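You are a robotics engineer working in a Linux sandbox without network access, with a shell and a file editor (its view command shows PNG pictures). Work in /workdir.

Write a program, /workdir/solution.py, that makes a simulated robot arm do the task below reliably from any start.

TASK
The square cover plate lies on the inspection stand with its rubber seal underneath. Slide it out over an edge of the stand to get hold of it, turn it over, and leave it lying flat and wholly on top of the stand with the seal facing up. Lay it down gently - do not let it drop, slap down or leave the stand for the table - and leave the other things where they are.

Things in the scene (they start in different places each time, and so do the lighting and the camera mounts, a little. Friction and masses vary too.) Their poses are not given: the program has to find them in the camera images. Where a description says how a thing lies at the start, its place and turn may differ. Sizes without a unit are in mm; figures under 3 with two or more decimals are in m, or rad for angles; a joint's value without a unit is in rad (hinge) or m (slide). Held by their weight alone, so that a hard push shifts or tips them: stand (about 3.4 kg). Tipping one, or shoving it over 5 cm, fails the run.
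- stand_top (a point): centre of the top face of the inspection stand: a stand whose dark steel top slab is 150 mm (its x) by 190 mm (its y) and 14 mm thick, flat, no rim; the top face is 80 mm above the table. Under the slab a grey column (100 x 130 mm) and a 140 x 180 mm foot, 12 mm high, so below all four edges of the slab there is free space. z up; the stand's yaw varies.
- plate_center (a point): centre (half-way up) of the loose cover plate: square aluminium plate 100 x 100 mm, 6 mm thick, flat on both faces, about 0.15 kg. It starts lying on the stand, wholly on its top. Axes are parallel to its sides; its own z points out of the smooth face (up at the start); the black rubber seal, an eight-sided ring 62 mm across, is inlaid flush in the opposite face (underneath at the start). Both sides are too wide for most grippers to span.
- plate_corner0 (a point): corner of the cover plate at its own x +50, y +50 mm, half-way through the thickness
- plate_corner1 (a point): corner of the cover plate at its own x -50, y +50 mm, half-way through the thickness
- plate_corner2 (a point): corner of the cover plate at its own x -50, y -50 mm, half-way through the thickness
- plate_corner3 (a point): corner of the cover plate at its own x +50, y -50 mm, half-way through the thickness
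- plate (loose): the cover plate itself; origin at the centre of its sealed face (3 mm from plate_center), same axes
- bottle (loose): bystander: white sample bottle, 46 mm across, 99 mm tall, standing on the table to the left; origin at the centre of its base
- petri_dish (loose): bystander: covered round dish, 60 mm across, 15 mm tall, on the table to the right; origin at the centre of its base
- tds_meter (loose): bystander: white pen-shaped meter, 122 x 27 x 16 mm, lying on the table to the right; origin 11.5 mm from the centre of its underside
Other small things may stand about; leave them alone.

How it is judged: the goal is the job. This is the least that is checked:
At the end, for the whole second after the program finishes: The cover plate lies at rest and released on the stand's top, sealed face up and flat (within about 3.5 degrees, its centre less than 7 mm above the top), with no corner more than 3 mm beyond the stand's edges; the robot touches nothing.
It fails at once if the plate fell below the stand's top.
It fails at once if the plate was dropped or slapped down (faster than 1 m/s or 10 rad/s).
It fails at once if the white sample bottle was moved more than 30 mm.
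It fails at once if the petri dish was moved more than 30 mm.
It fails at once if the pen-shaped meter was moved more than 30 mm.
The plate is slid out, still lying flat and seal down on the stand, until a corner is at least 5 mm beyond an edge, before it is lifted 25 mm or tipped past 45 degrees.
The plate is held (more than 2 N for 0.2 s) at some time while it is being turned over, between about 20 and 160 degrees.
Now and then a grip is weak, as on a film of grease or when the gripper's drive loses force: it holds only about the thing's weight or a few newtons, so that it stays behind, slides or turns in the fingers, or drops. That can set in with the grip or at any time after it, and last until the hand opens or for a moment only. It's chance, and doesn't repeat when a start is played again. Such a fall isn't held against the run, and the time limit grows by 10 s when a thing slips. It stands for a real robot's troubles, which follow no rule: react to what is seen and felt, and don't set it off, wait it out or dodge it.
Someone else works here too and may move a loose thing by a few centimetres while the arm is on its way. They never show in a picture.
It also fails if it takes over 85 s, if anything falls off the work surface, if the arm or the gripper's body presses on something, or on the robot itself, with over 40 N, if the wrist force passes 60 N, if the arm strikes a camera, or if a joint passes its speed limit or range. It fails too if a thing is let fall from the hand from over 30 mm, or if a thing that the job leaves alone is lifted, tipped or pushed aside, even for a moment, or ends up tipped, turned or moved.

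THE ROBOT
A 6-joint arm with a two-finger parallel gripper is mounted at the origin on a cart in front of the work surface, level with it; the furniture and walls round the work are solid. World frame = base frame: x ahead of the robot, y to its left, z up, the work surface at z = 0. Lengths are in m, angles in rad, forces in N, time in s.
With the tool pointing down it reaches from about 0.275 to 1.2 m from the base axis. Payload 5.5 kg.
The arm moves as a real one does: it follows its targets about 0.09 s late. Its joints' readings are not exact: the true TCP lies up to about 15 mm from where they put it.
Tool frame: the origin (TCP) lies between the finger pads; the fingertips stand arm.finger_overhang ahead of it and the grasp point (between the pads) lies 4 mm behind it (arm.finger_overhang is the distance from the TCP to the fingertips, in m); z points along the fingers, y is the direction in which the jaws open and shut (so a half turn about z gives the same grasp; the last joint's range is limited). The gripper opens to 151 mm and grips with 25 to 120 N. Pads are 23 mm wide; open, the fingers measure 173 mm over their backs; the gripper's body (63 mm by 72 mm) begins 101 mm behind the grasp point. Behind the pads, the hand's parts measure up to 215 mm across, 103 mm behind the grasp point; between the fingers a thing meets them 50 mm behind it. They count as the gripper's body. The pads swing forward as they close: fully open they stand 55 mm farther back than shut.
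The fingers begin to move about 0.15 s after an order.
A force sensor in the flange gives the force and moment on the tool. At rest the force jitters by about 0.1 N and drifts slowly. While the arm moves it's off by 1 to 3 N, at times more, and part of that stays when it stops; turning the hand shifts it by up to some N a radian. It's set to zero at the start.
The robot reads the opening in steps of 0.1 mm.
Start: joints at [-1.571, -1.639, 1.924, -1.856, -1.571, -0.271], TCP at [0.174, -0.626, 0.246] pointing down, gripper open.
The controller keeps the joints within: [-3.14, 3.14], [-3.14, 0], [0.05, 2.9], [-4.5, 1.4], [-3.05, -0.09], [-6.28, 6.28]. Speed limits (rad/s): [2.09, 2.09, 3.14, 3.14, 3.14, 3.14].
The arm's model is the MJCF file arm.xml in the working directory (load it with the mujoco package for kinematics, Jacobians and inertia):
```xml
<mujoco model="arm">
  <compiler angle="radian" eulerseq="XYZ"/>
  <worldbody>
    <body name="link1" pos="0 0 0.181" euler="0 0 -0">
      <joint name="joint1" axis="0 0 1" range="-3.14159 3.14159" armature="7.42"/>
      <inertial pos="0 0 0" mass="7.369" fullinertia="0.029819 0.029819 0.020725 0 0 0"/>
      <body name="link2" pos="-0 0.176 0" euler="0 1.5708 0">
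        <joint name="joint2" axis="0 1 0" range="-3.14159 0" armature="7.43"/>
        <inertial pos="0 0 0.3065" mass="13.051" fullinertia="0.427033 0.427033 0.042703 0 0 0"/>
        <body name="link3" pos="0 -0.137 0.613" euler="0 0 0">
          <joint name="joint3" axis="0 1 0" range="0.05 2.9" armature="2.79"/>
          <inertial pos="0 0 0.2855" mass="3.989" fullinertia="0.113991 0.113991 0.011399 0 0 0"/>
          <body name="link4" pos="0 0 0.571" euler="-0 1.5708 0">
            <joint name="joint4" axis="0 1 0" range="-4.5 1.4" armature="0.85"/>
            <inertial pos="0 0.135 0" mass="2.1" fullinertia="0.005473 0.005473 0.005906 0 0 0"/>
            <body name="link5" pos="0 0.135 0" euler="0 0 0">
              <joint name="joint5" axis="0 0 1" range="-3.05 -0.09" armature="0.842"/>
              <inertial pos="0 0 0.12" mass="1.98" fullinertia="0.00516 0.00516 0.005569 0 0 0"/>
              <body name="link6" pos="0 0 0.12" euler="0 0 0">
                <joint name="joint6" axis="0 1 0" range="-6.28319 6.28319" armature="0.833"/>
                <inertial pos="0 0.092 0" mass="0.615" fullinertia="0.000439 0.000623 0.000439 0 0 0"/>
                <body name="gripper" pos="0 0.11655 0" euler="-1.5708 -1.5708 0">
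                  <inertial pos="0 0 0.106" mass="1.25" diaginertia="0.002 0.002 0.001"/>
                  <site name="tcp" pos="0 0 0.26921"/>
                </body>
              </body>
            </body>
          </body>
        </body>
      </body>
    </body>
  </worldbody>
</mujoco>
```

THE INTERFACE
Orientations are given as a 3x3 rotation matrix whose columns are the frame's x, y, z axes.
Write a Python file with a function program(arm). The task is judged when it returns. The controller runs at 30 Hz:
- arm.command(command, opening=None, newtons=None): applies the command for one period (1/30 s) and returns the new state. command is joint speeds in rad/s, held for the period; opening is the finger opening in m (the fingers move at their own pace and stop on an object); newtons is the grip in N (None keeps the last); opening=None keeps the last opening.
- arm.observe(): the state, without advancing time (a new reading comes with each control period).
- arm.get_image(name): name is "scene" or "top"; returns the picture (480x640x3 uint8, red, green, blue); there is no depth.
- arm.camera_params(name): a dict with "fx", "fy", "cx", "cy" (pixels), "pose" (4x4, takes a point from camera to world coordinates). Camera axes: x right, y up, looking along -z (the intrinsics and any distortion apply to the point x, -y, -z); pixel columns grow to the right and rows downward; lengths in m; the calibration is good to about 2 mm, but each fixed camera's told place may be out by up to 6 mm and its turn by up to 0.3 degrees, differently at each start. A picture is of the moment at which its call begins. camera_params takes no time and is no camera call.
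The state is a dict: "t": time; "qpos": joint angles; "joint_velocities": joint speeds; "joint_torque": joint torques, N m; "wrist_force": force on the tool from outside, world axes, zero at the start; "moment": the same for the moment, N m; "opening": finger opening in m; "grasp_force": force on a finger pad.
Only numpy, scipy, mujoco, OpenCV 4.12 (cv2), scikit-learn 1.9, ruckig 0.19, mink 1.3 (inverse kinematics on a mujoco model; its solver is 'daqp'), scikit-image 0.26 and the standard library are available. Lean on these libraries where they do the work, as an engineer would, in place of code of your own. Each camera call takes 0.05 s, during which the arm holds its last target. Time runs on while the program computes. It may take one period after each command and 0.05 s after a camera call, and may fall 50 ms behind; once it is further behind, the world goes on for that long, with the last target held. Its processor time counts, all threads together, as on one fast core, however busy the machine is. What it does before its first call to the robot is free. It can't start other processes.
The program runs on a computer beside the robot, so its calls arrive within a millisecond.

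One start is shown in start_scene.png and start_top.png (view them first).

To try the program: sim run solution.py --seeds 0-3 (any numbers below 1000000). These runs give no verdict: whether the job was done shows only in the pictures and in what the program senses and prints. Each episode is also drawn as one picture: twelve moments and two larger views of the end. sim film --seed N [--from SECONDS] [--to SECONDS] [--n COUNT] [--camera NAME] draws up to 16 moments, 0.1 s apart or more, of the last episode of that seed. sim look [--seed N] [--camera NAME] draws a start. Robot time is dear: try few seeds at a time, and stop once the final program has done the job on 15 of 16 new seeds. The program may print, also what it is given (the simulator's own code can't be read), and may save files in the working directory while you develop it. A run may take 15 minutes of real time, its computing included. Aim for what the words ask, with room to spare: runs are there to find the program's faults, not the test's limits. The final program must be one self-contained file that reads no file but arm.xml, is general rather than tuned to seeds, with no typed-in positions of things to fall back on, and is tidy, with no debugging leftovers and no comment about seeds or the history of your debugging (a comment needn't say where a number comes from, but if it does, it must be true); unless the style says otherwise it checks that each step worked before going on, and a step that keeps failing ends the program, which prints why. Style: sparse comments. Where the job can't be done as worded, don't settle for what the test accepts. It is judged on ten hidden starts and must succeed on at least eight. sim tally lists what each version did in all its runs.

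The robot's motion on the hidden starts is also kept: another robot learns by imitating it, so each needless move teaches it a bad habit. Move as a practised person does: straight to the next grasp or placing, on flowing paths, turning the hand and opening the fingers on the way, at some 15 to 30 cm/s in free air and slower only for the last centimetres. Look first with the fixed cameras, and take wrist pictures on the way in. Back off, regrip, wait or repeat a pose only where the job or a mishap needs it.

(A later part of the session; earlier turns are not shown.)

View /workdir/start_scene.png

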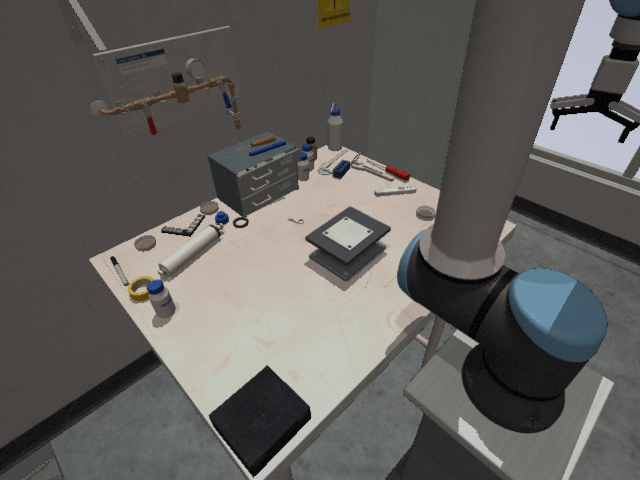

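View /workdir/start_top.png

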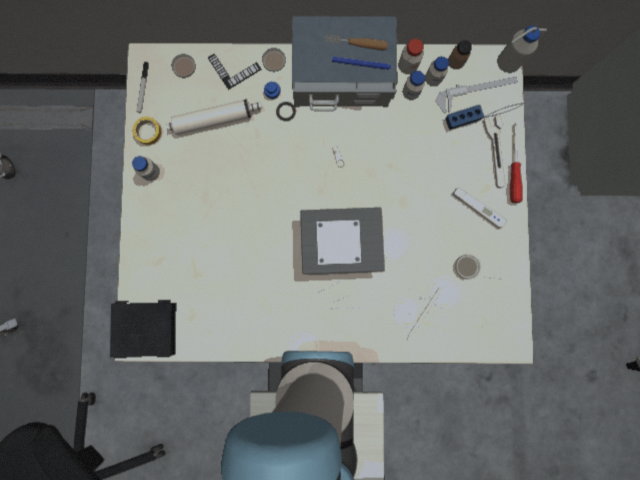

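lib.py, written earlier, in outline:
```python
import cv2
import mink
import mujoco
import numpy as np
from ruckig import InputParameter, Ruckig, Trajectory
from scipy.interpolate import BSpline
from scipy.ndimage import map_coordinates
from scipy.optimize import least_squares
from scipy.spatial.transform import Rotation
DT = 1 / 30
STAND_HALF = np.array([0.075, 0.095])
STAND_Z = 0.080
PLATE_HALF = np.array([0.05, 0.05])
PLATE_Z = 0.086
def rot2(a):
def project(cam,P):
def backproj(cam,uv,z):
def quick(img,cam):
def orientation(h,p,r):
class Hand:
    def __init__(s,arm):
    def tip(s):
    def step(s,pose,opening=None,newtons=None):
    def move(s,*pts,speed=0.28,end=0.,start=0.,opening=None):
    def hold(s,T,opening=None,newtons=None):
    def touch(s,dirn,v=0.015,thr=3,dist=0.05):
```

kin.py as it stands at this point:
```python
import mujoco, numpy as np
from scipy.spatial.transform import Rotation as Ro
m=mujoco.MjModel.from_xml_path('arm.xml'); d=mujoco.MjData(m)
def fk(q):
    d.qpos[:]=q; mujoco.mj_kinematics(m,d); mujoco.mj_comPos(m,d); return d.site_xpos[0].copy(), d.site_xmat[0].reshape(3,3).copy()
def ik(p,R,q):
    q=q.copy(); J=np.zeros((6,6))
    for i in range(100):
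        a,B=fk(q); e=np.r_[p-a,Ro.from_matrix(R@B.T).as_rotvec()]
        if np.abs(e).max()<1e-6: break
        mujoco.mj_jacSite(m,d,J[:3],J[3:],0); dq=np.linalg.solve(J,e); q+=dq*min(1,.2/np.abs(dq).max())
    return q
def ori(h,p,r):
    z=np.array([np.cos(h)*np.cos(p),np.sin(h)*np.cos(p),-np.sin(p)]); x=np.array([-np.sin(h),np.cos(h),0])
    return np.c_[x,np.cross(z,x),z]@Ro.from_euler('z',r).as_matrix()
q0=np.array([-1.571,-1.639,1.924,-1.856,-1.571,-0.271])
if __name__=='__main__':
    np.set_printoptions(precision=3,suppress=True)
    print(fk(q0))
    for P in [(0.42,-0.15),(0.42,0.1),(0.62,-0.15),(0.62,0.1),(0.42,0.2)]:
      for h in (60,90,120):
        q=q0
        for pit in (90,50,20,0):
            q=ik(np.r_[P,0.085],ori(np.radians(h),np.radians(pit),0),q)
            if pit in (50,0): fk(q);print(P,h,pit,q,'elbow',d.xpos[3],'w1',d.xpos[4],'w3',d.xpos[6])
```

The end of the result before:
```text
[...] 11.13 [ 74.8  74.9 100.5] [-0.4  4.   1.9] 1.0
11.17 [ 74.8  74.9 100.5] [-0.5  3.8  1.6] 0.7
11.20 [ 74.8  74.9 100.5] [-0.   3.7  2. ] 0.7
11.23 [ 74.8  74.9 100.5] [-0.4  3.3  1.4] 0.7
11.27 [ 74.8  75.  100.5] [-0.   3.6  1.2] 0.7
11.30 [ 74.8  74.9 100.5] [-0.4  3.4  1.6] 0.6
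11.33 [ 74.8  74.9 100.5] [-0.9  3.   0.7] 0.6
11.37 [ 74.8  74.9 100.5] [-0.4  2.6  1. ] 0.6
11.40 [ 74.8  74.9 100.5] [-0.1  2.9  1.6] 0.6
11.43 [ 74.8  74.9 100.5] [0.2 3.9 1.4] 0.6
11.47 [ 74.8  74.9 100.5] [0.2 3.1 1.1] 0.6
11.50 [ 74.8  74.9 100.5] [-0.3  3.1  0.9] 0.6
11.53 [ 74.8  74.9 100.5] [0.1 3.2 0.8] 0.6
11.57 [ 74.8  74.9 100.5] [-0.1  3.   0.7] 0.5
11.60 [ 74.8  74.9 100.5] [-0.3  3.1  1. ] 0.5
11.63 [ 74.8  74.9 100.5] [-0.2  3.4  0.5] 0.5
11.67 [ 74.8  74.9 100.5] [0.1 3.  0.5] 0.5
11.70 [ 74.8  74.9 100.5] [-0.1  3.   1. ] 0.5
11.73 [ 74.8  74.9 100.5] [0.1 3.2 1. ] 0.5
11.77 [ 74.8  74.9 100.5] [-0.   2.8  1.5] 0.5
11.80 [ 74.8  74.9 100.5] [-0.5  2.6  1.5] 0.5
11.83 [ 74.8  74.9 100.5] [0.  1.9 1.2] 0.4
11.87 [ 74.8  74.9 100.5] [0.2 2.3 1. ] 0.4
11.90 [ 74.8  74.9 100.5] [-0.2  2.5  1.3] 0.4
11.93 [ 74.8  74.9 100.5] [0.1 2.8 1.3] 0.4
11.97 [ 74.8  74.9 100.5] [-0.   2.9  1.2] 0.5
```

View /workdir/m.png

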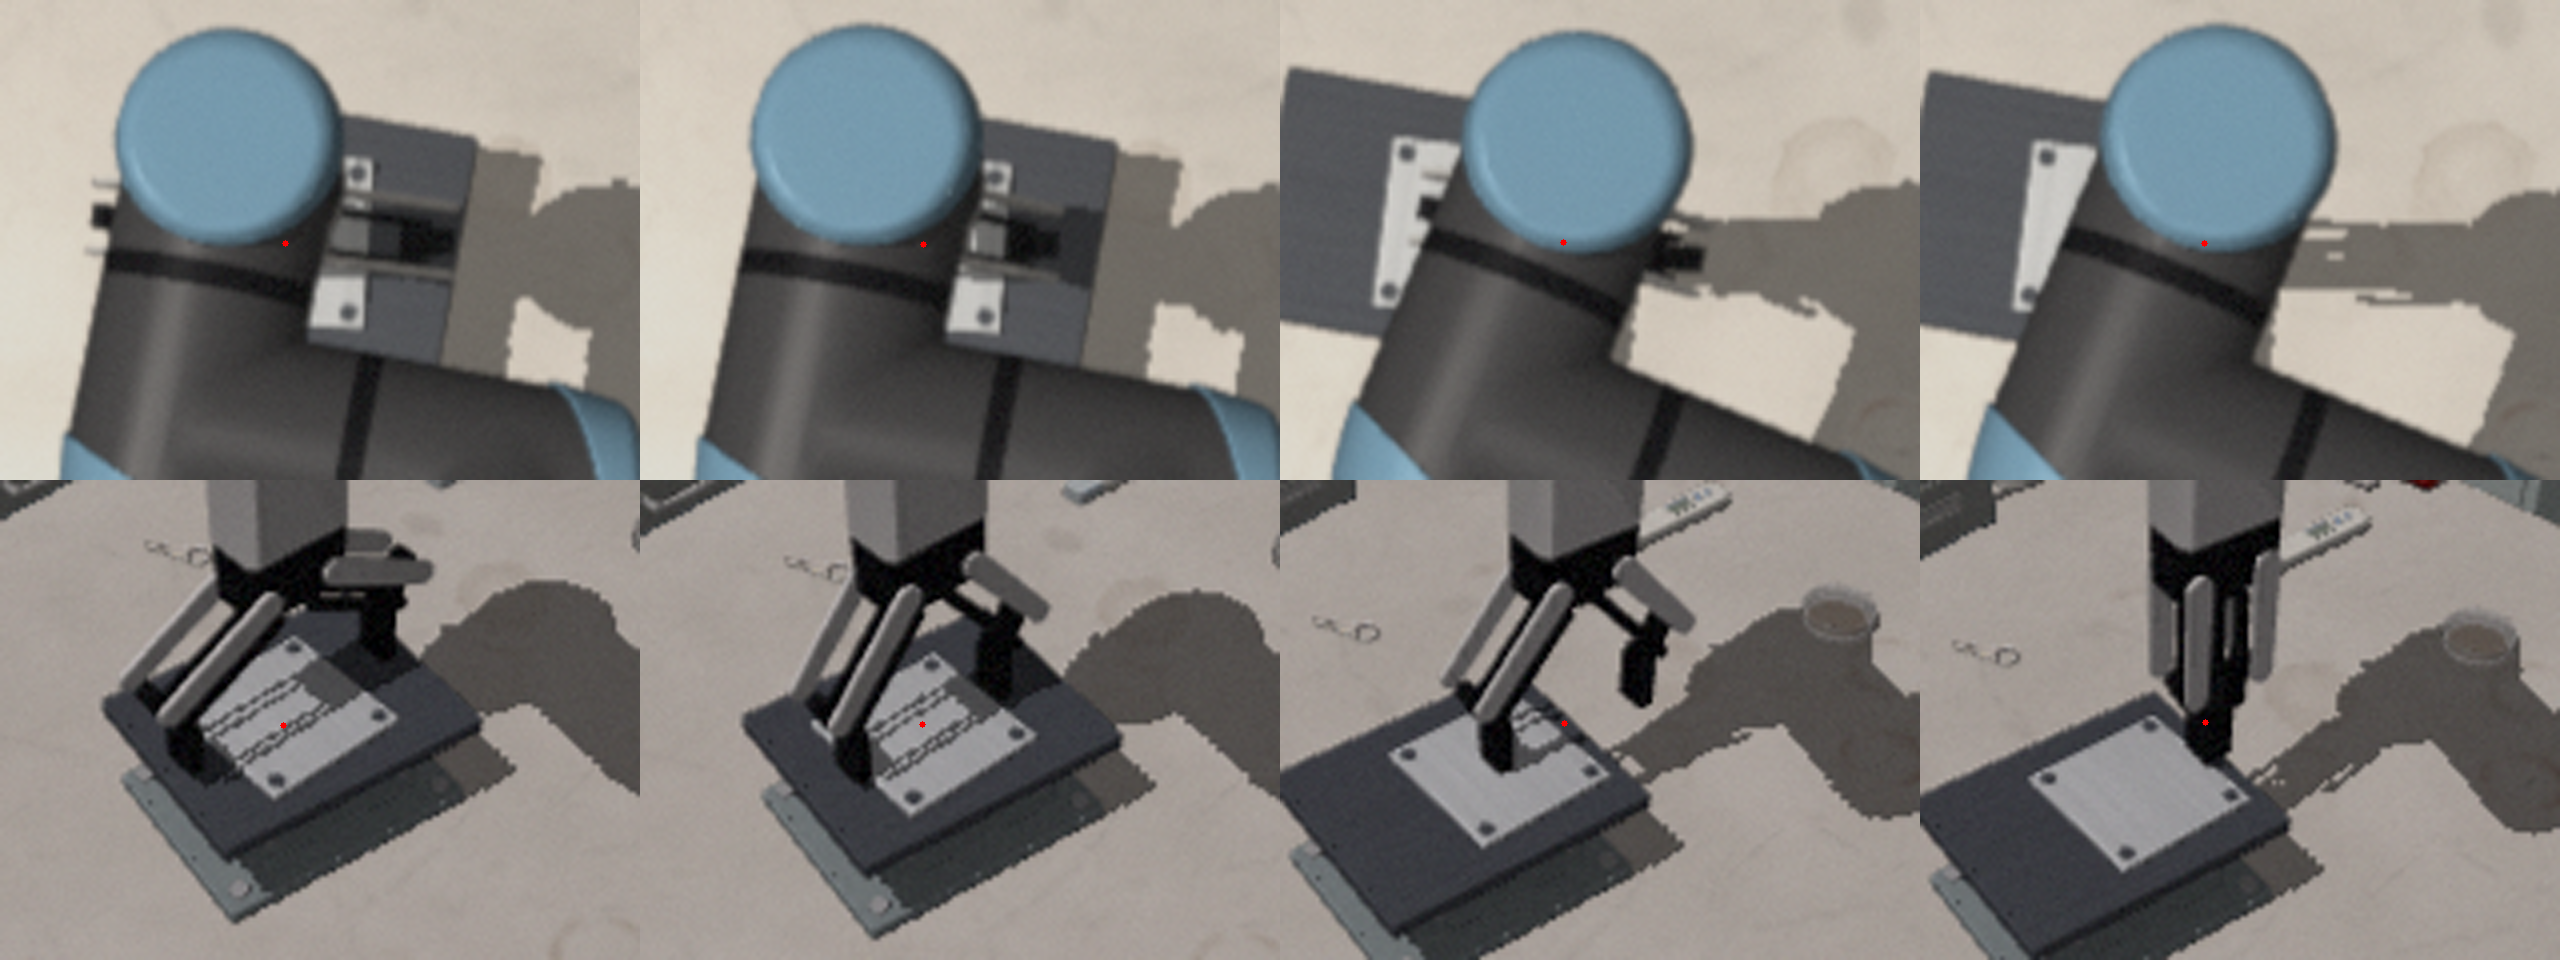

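```bash
cd /workdir; mkdir -p looks; for s in $(seq 12 51); do f=$(sim look --seed $s --camera top | awk '{print $2}'); mv $f looks/top_$s.png; done; for i in $(seq 7 18); do cp pics/look_$i.png looks/top_$((i-7)).png; done
python - <<'E'
import pickle,glob,cv2,numpy as np
from lib import *
L,P=pickle.load(open(glob.glob('d/p2_*')[0],'rb')); cam=P[0][-1]['top'][1]
R=[]
for s in range(52):
    im=cv2.imread(f'looks/top_{s}.png')[...,::-1].copy(); r=quick(im,cam)
    if r is None: print(s,'none'); continue
    p,st=r; R.append(np.r_[st[:2],np.degrees(st[2]),(p[:2]-st[:2])@rot2(st[2]),np.degrees(p[2]-st[2])])
R=np.array(R); print(R.min(0).round(3),R.max(0).round(3)); print(R[:,:3].round(2).tolist())
ims=[cv2.resize(cv2.imread(f'looks/top_{s}.png')[20:400,90:560],None,fx=.6,fy=.6,interpolation=cv2.INTER_AREA) for s in range(12,52)]
cv2.imwrite('m.png',np.vstack([np.hstack(ims[i:i+8]) for i in range(0,40,8)]))
A=[]
for f in glob.glob('d/p[12]_*'):
    L,P=pickle.load(open(f,'rb')); im,cam=P[0][-1]['top']; p,st=quick(im,cam)
    g=np.stack(np.meshgrid(np.arange(-60,60.1,.25),np.arange(-60,60.1,.25)),-1)/1000@rot2(p[2]).T+p[:2]
    row=[]
    for n in ('top','scene'):
        im,cam=P[0][-1][n]; uv=project(cam,np.dstack([g,np.full(g.shape[:2],PLATE_Z)])).astype(np.float32)
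        row.append(cv2.remap(im[...,::-1],uv,None,cv2.INTER_CUBIC))
    A.append(np.vstack(row))
cv2.imwrite('m2.png',np.hstack(A))
E
```

View /workdir/m.png

View /workdir/m2.png

```text
[  0.451  -0.167 -16.107  -0.063  -0.064 -16.662] [ 0.634  0.199 12.384  0.057  0.075 21.089]
[[0.58, -0.03, -16.11], [0.5, 0.02, 12.16], [0.48, 0.05, -11.74], [0.6, -0.03, 1.34], [0.57, 0.01, -12.07], [0.62, 0.15, -6.96], [0.62, -0.02, -6.4], [0.57, 0.2, -8.82], [0.5, 0.12, 8.02], [0.59, 0.05, 5.66], [0.6, -0.07, -10.55], [0.45, -0.06, -15.64], [0.61, 0.06, -12.51], [0.61, 0.12, -7.49], [0.6, -0.13, 10.21], [0.56, 0.04, 6.75], [0.53, 0.03, -5.9], [0.51, -0.1, -4.39], [0.63, -0.06, -13.0], [0.53, 0.15, -13.19], [0.54, -0.0, -1.89], [0.49, 0.04, -14.89], [0.51, -0.0, -4.94], [0.5, 0.03, -15.16], [0.63, -0.01, -1.78], [0.47, -0.04, -6.4], [0.54, -0.0, -1.89], [0.59, 0.1, 0.27], [0.47, 0.15, -13.91], [0.56, 0.04, 11.74], [0.5, -0.0, 0.1], [0.6, -0.02, -2.4], [0.46, -0.0, -6.59], [0.59, -0.01, -3.86], [0.49, -0.08, 6.49], [0.61, -0.07, 10.75], [0.51, -0.08, -3.98], [0.61, -0.1, 2.99], [0.45, -0.14, 2.06], [0.62, 0.07, -6.29], [0.53, -0.0, -15.65], [0.6, 0.05, -12.49], [0.54, 0.03, -12.29], [0.46, -0.17, 8.7], [0.47, -0.09, 12.38], [0.55, -0.03, 7.94], [0.63, -0.09, 2.68], [0.63, 0.08, -11.16], [0.48, 0.06, 5.21], [0.61, 0.02, 0.16], [0.5, -0.02, 10.96], [0.54, -0.0, -1.89]]
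```

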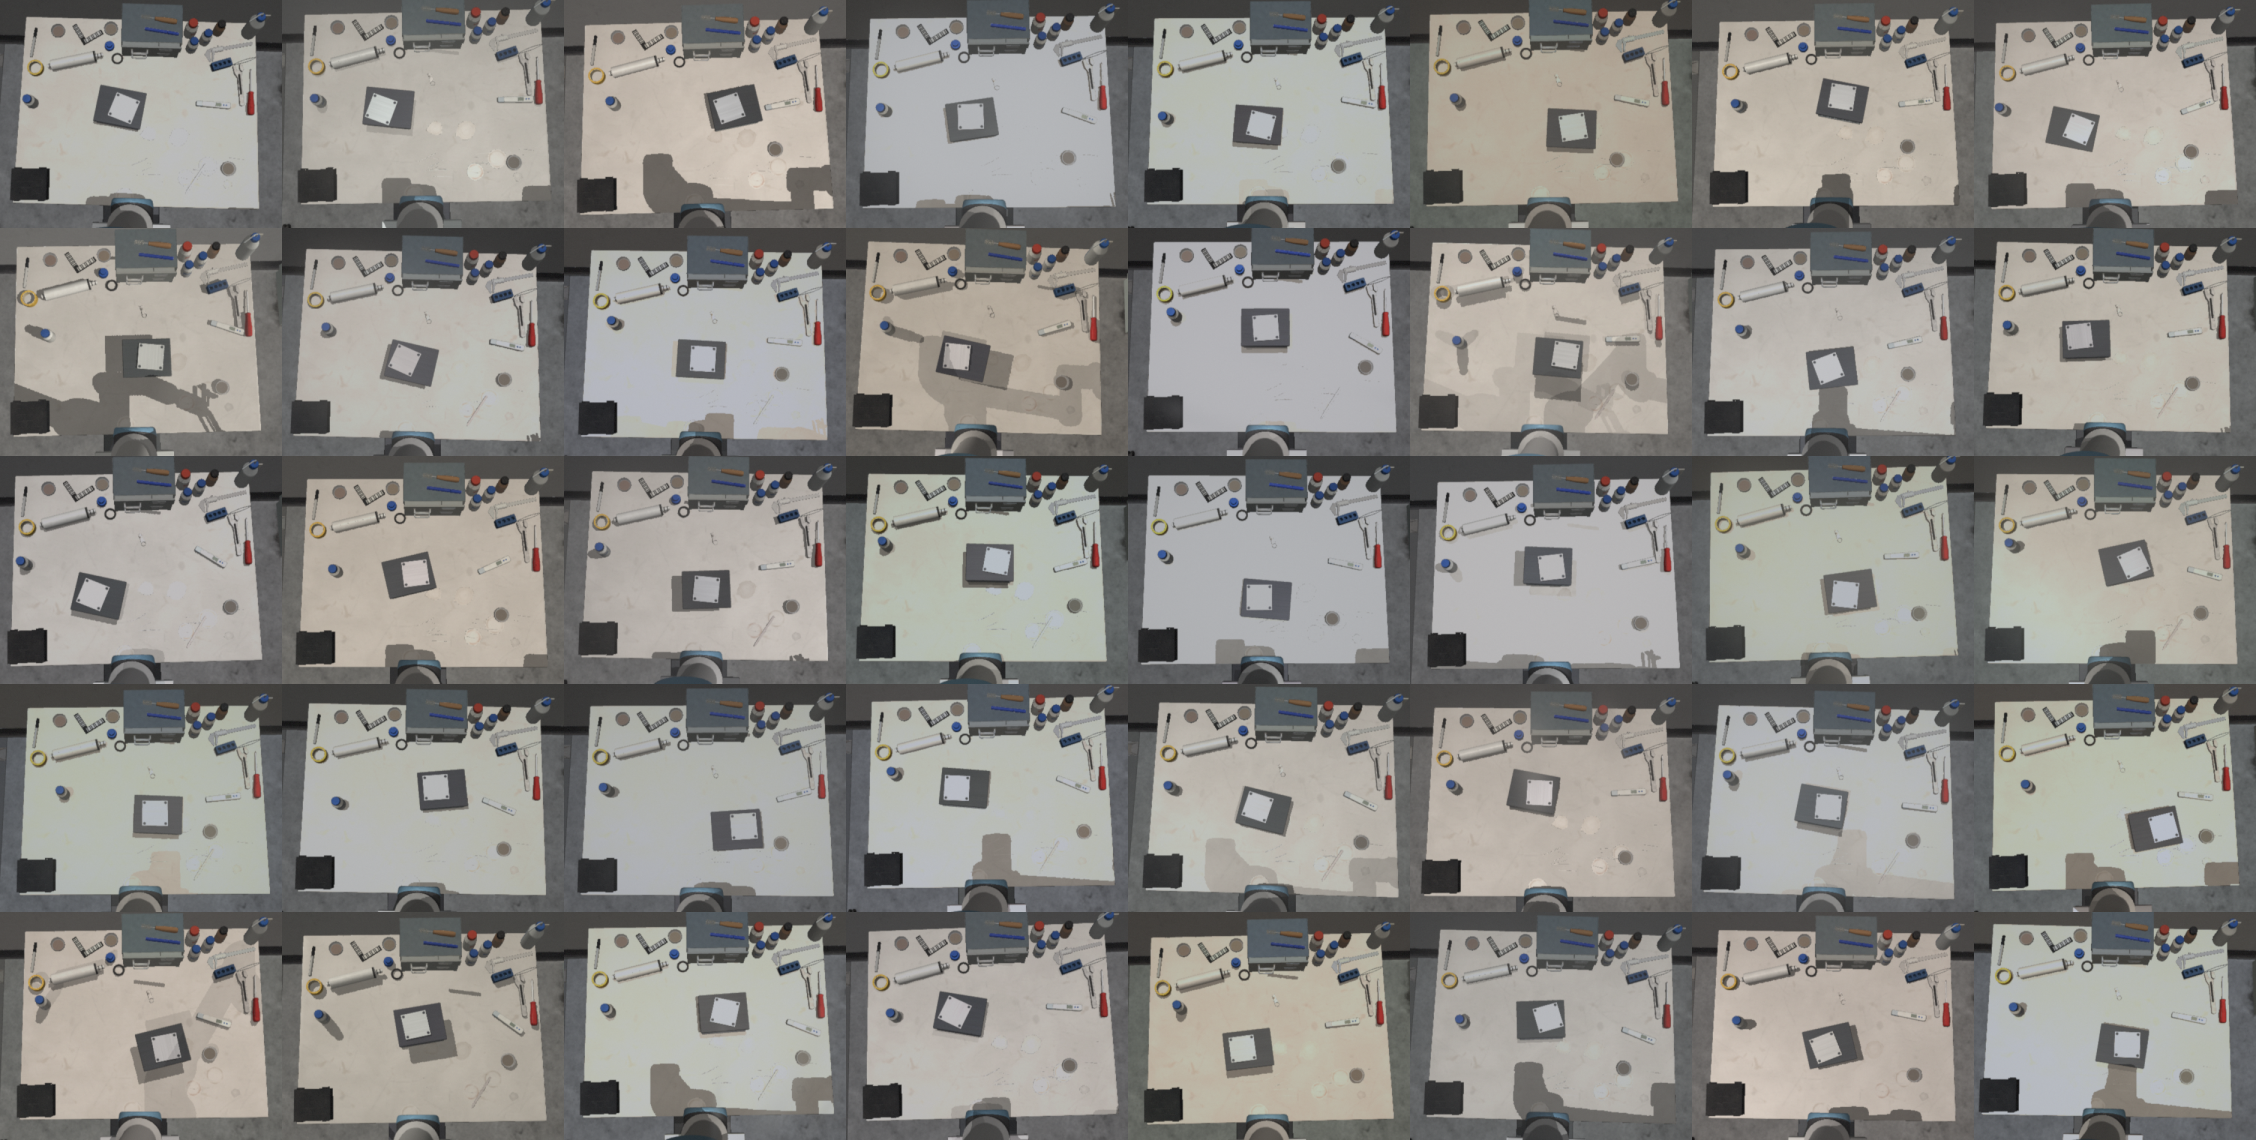

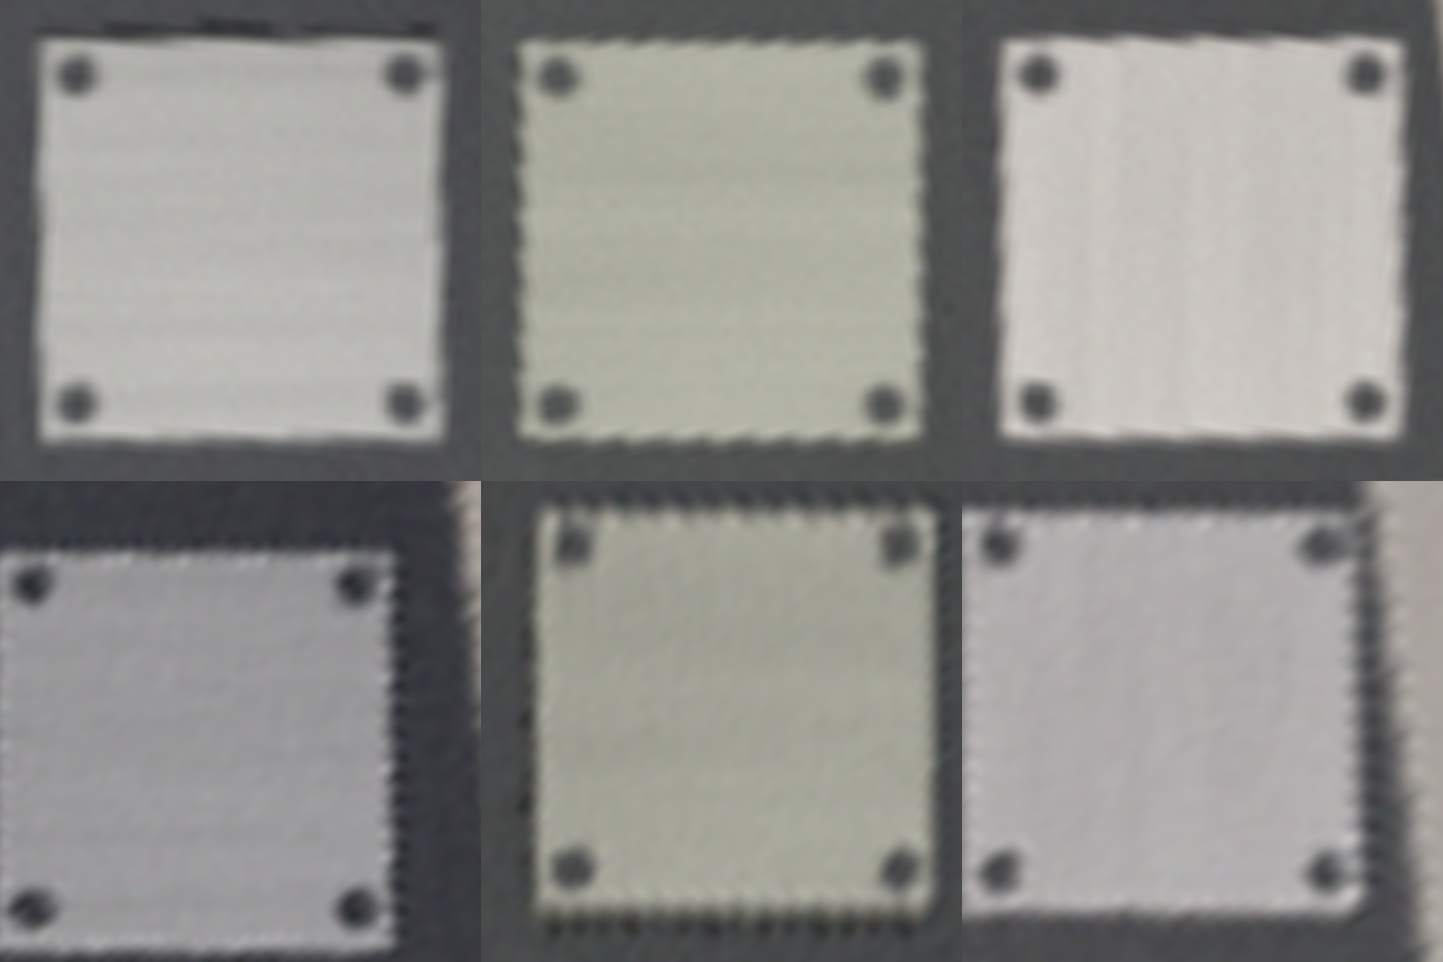

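```bash
cd /workdir; cat > occ.py <<'E'
from kin import *
def caps(q):
    fk(q); X=d.xpos; lat=d.xmat[1].reshape(3,3)[:,1]
    sh=X[1]; s2=X[2]; e=X[3]; e2=e+lat*.137
    return [(sh,s2+lat*.03,.085),(s2,e2,.062),(e,e2+lat*.02,.07),(e,X[4],.05),(X[4],X[5],.052),(X[5],X[6],.052)]
def clear(c,p,C):
    t=np.linspace(0,1,150)[:,None]; P=p+(c-p)*t; o=9
    for a,b,r in C:
        s=np.clip((P-a)@(b-a)/((b-a)@(b-a)),0,1)[:,None]; o=min(o,np.linalg.norm(P-a-s*(b-a),axis=1).min()-r)
    return int(o*1000)
top=np.array([.365,.02,1.38]); sc=np.array([.01,.545,.737])
for x in (.45,.5,.55,.63):
  for y in (-.16,-.08,0,.08,.18):
    o=[]
    for yaw in (-15,0,15):
        h=np.radians(90+yaw); u=np.array([np.cos(h),np.sin(h),0]); S=np.array([x,y,.085]); e=S-.095*u
        R=ori(h,np.pi/2,-np.pi); q=ik(S,R,q0); v=clear(sc,S,caps(q))
        q=ik(e-.06*u-.014*u,ori(h,.8,-np.pi),q); q=ik(e-.06*u-.014*u,ori(h,.09,-np.pi),q); C=caps(q); pre=(clear(top,e-.06*u,C),clear(sc,e-.06*u,C))
        q=ik(e-.02*u,ori(h,.09,-np.pi),q); C=caps(q); pl=(clear(top,e+.02*u,C),clear(sc,e+.02*u,C))
        o.append(f'v{v:4d} pre{pre[0]:4d},{pre[1]:4d} pl{pl[0]:4d},{pl[1]:4d} q3 {q[2]:.2f} q5 {q[4]:.2f}')
    print(x,f'{y:5.2f}',' | '.join(o))
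E
python occ.py
```

```text
0.45 -0.16 v  89 pre 113,  29 pl 128,  56 q3 1.91 q5 -1.09 | v  89 pre  87,  34 pl  98,  53 q3 1.73 q5 -1.19 | v  89 pre  51,  37 pl  62,  48 q3 1.57 q5 -1.30
0.45 -0.08 v 131 pre 118,  44 pl 135,  57 q3 2.05 q5 -1.06 | v 131 pre  95,  51 pl 107,  72 q3 1.87 q5 -1.15 | v 131 pre  59,  56 pl  72,  70 q3 1.71 q5 -1.25
0.45  0.00 v 165 pre 124,  44 pl 142,  61 q3 2.19 q5 -1.03 | v 165 pre 103,  71 pl 114,  82 q3 2.00 q5 -1.10 | v 165 pre  64,  78 pl  77,  95 q3 1.83 q5 -1.19
0.45  0.08 v 158 pre 131,  47 pl 142,  76 q3 2.32 q5 -0.98 | v 158 pre 102,  83 pl 111,  94 q3 2.12 q5 -1.04 | v 158 pre  65, 103 pl  75, 120 q3 1.93 q5 -1.12
0.45  0.18 v 149 pre 129,  69 pl 135, 111 q3 2.46 q5 -0.90 | v 149 pre  98, 100 pl 105, 123 q3 2.25 q5 -0.94 | v 149 pre  63, 139 pl  71, 147 q3 2.04 q5 -1.01
0.5 -0.16 v 104 pre 127,  52 pl 142,  80 q3 1.86 q5 -1.02 | v 104 pre  92,  55 pl 109,  75 q3 1.66 q5 -1.14 | v 104 pre  49,  56 pl  67,  69 q3 1.49 q5 -1.25
0.5 -0.08 v 143 pre 132,  68 pl 146,  90 q3 2.00 q5 -0.99 | v 143 pre  98,  73 pl 112,  95 q3 1.80 q5 -1.09 | v 143 pre  57,  76 pl  73,  91 q3 1.62 q5 -1.20
0.5  0.00 v 172 pre 134,  78 pl 144,  95 q3 2.13 q5 -0.95 | v 172 pre 101,  93 pl 112, 116 q3 1.93 q5 -1.04 | v 172 pre  63,  98 pl  75, 115 q3 1.74 q5 -1.14
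0.5  0.08 v 165 pre 132,  82 pl 140, 110 q3 2.26 q5 -0.89 | v 165 pre 100, 117 pl 110, 129 q3 2.04 q5 -0.97 | v 165 pre  65, 123 pl  75, 143 q3 1.84 q5 -1.07
0.5  0.18 v 155 pre 127, 103 pl 134, 141 q3 2.39 q5 -0.80 | v 155 pre  98, 135 pl 106, 157 q3 2.17 q5 -0.87 | v 155 pre  65, 157 pl  73, 181 q3 1.95 q5 -0.96
0.55 -0.16 v 117 pre 129,  74 pl 144, 101 q3 1.80 q5 -0.96 | v 117 pre  92,  76 pl 108,  96 q3 1.59 q5 -1.08 | v 117 pre  49,  74 pl  66,  88 q3 1.39 q5 -1.21
0.55 -0.08 v 152 pre 132,  90 pl 144, 121 q3 1.94 q5 -0.92 | v 152 pre  97,  94 pl 111, 116 q3 1.73 q5 -1.03 | v 152 pre  57,  94 pl  72, 110 q3 1.53 q5 -1.15
0.55  0.00 v 179 pre 132, 109 pl 142, 128 q3 2.07 q5 -0.87 | v 179 pre 100, 114 pl 112, 139 q3 1.85 q5 -0.98 | v 179 pre  63, 116 pl  75, 134 q3 1.65 q5 -1.09
0.55  0.08 v 171 pre 130, 116 pl 139, 143 q3 2.19 q5 -0.81 | v 171 pre 100, 137 pl 110, 162 q3 1.96 q5 -0.91 | v 171 pre  66, 140 pl  76, 160 q3 1.75 q5 -1.02
0.55  0.18 v 162 pre 126, 137 pl 134, 173 q3 2.32 q5 -0.71 | v 162 pre  98, 168 pl 107, 190 q3 2.08 q5 -0.81 | v 162 pre  67, 172 pl  75, 196 q3 1.85 q5 -0.92
0.63 -0.16 v 133 pre 130, 105 pl 144, 133 q3 1.70 q5 -0.87 | v 133 pre  94, 105 pl 109, 126 q3 1.46 q5 -1.00 | v 133 pre  55,  99 pl  67, 115 q3 1.23 q5 -1.14
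0.63 -0.08 v 161 pre 132, 122 pl 144, 152 q3 1.84 q5 -0.82 | v 161 pre  99, 123 pl 112, 146 q3 1.60 q5 -0.95 | v 161 pre  62, 119 pl  74, 136 q3 1.37 q5 -1.09
0.63  0.00 v 188 pre 132, 142 pl 142, 173 q3 1.96 q5 -0.76 | v 188 pre 102, 143 pl 113, 168 q3 1.72 q5 -0.89 | v 188 pre  67, 140 pl  78, 159 q3 1.49 q5 -1.02
0.63  0.08 v 182 pre 130, 163 pl 140, 192 q3 2.07 q5 -0.69 | v 182 pre 103, 165 pl 113, 192 q3 1.83 q5 -0.82 | v 182 pre  71, 163 pl  80, 184 q3 1.59 q5 -0.96
0.63  0.18 v 173 pre 127, 187 pl 137, 220 q3 2.19 q5 -0.59 | v 173 pre 102, 195 pl 111, 224 q3 1.94 q5 -0.72 | v 173 pre  74, 193 pl  82, 216 q3 1.69 q5 -0.86
```

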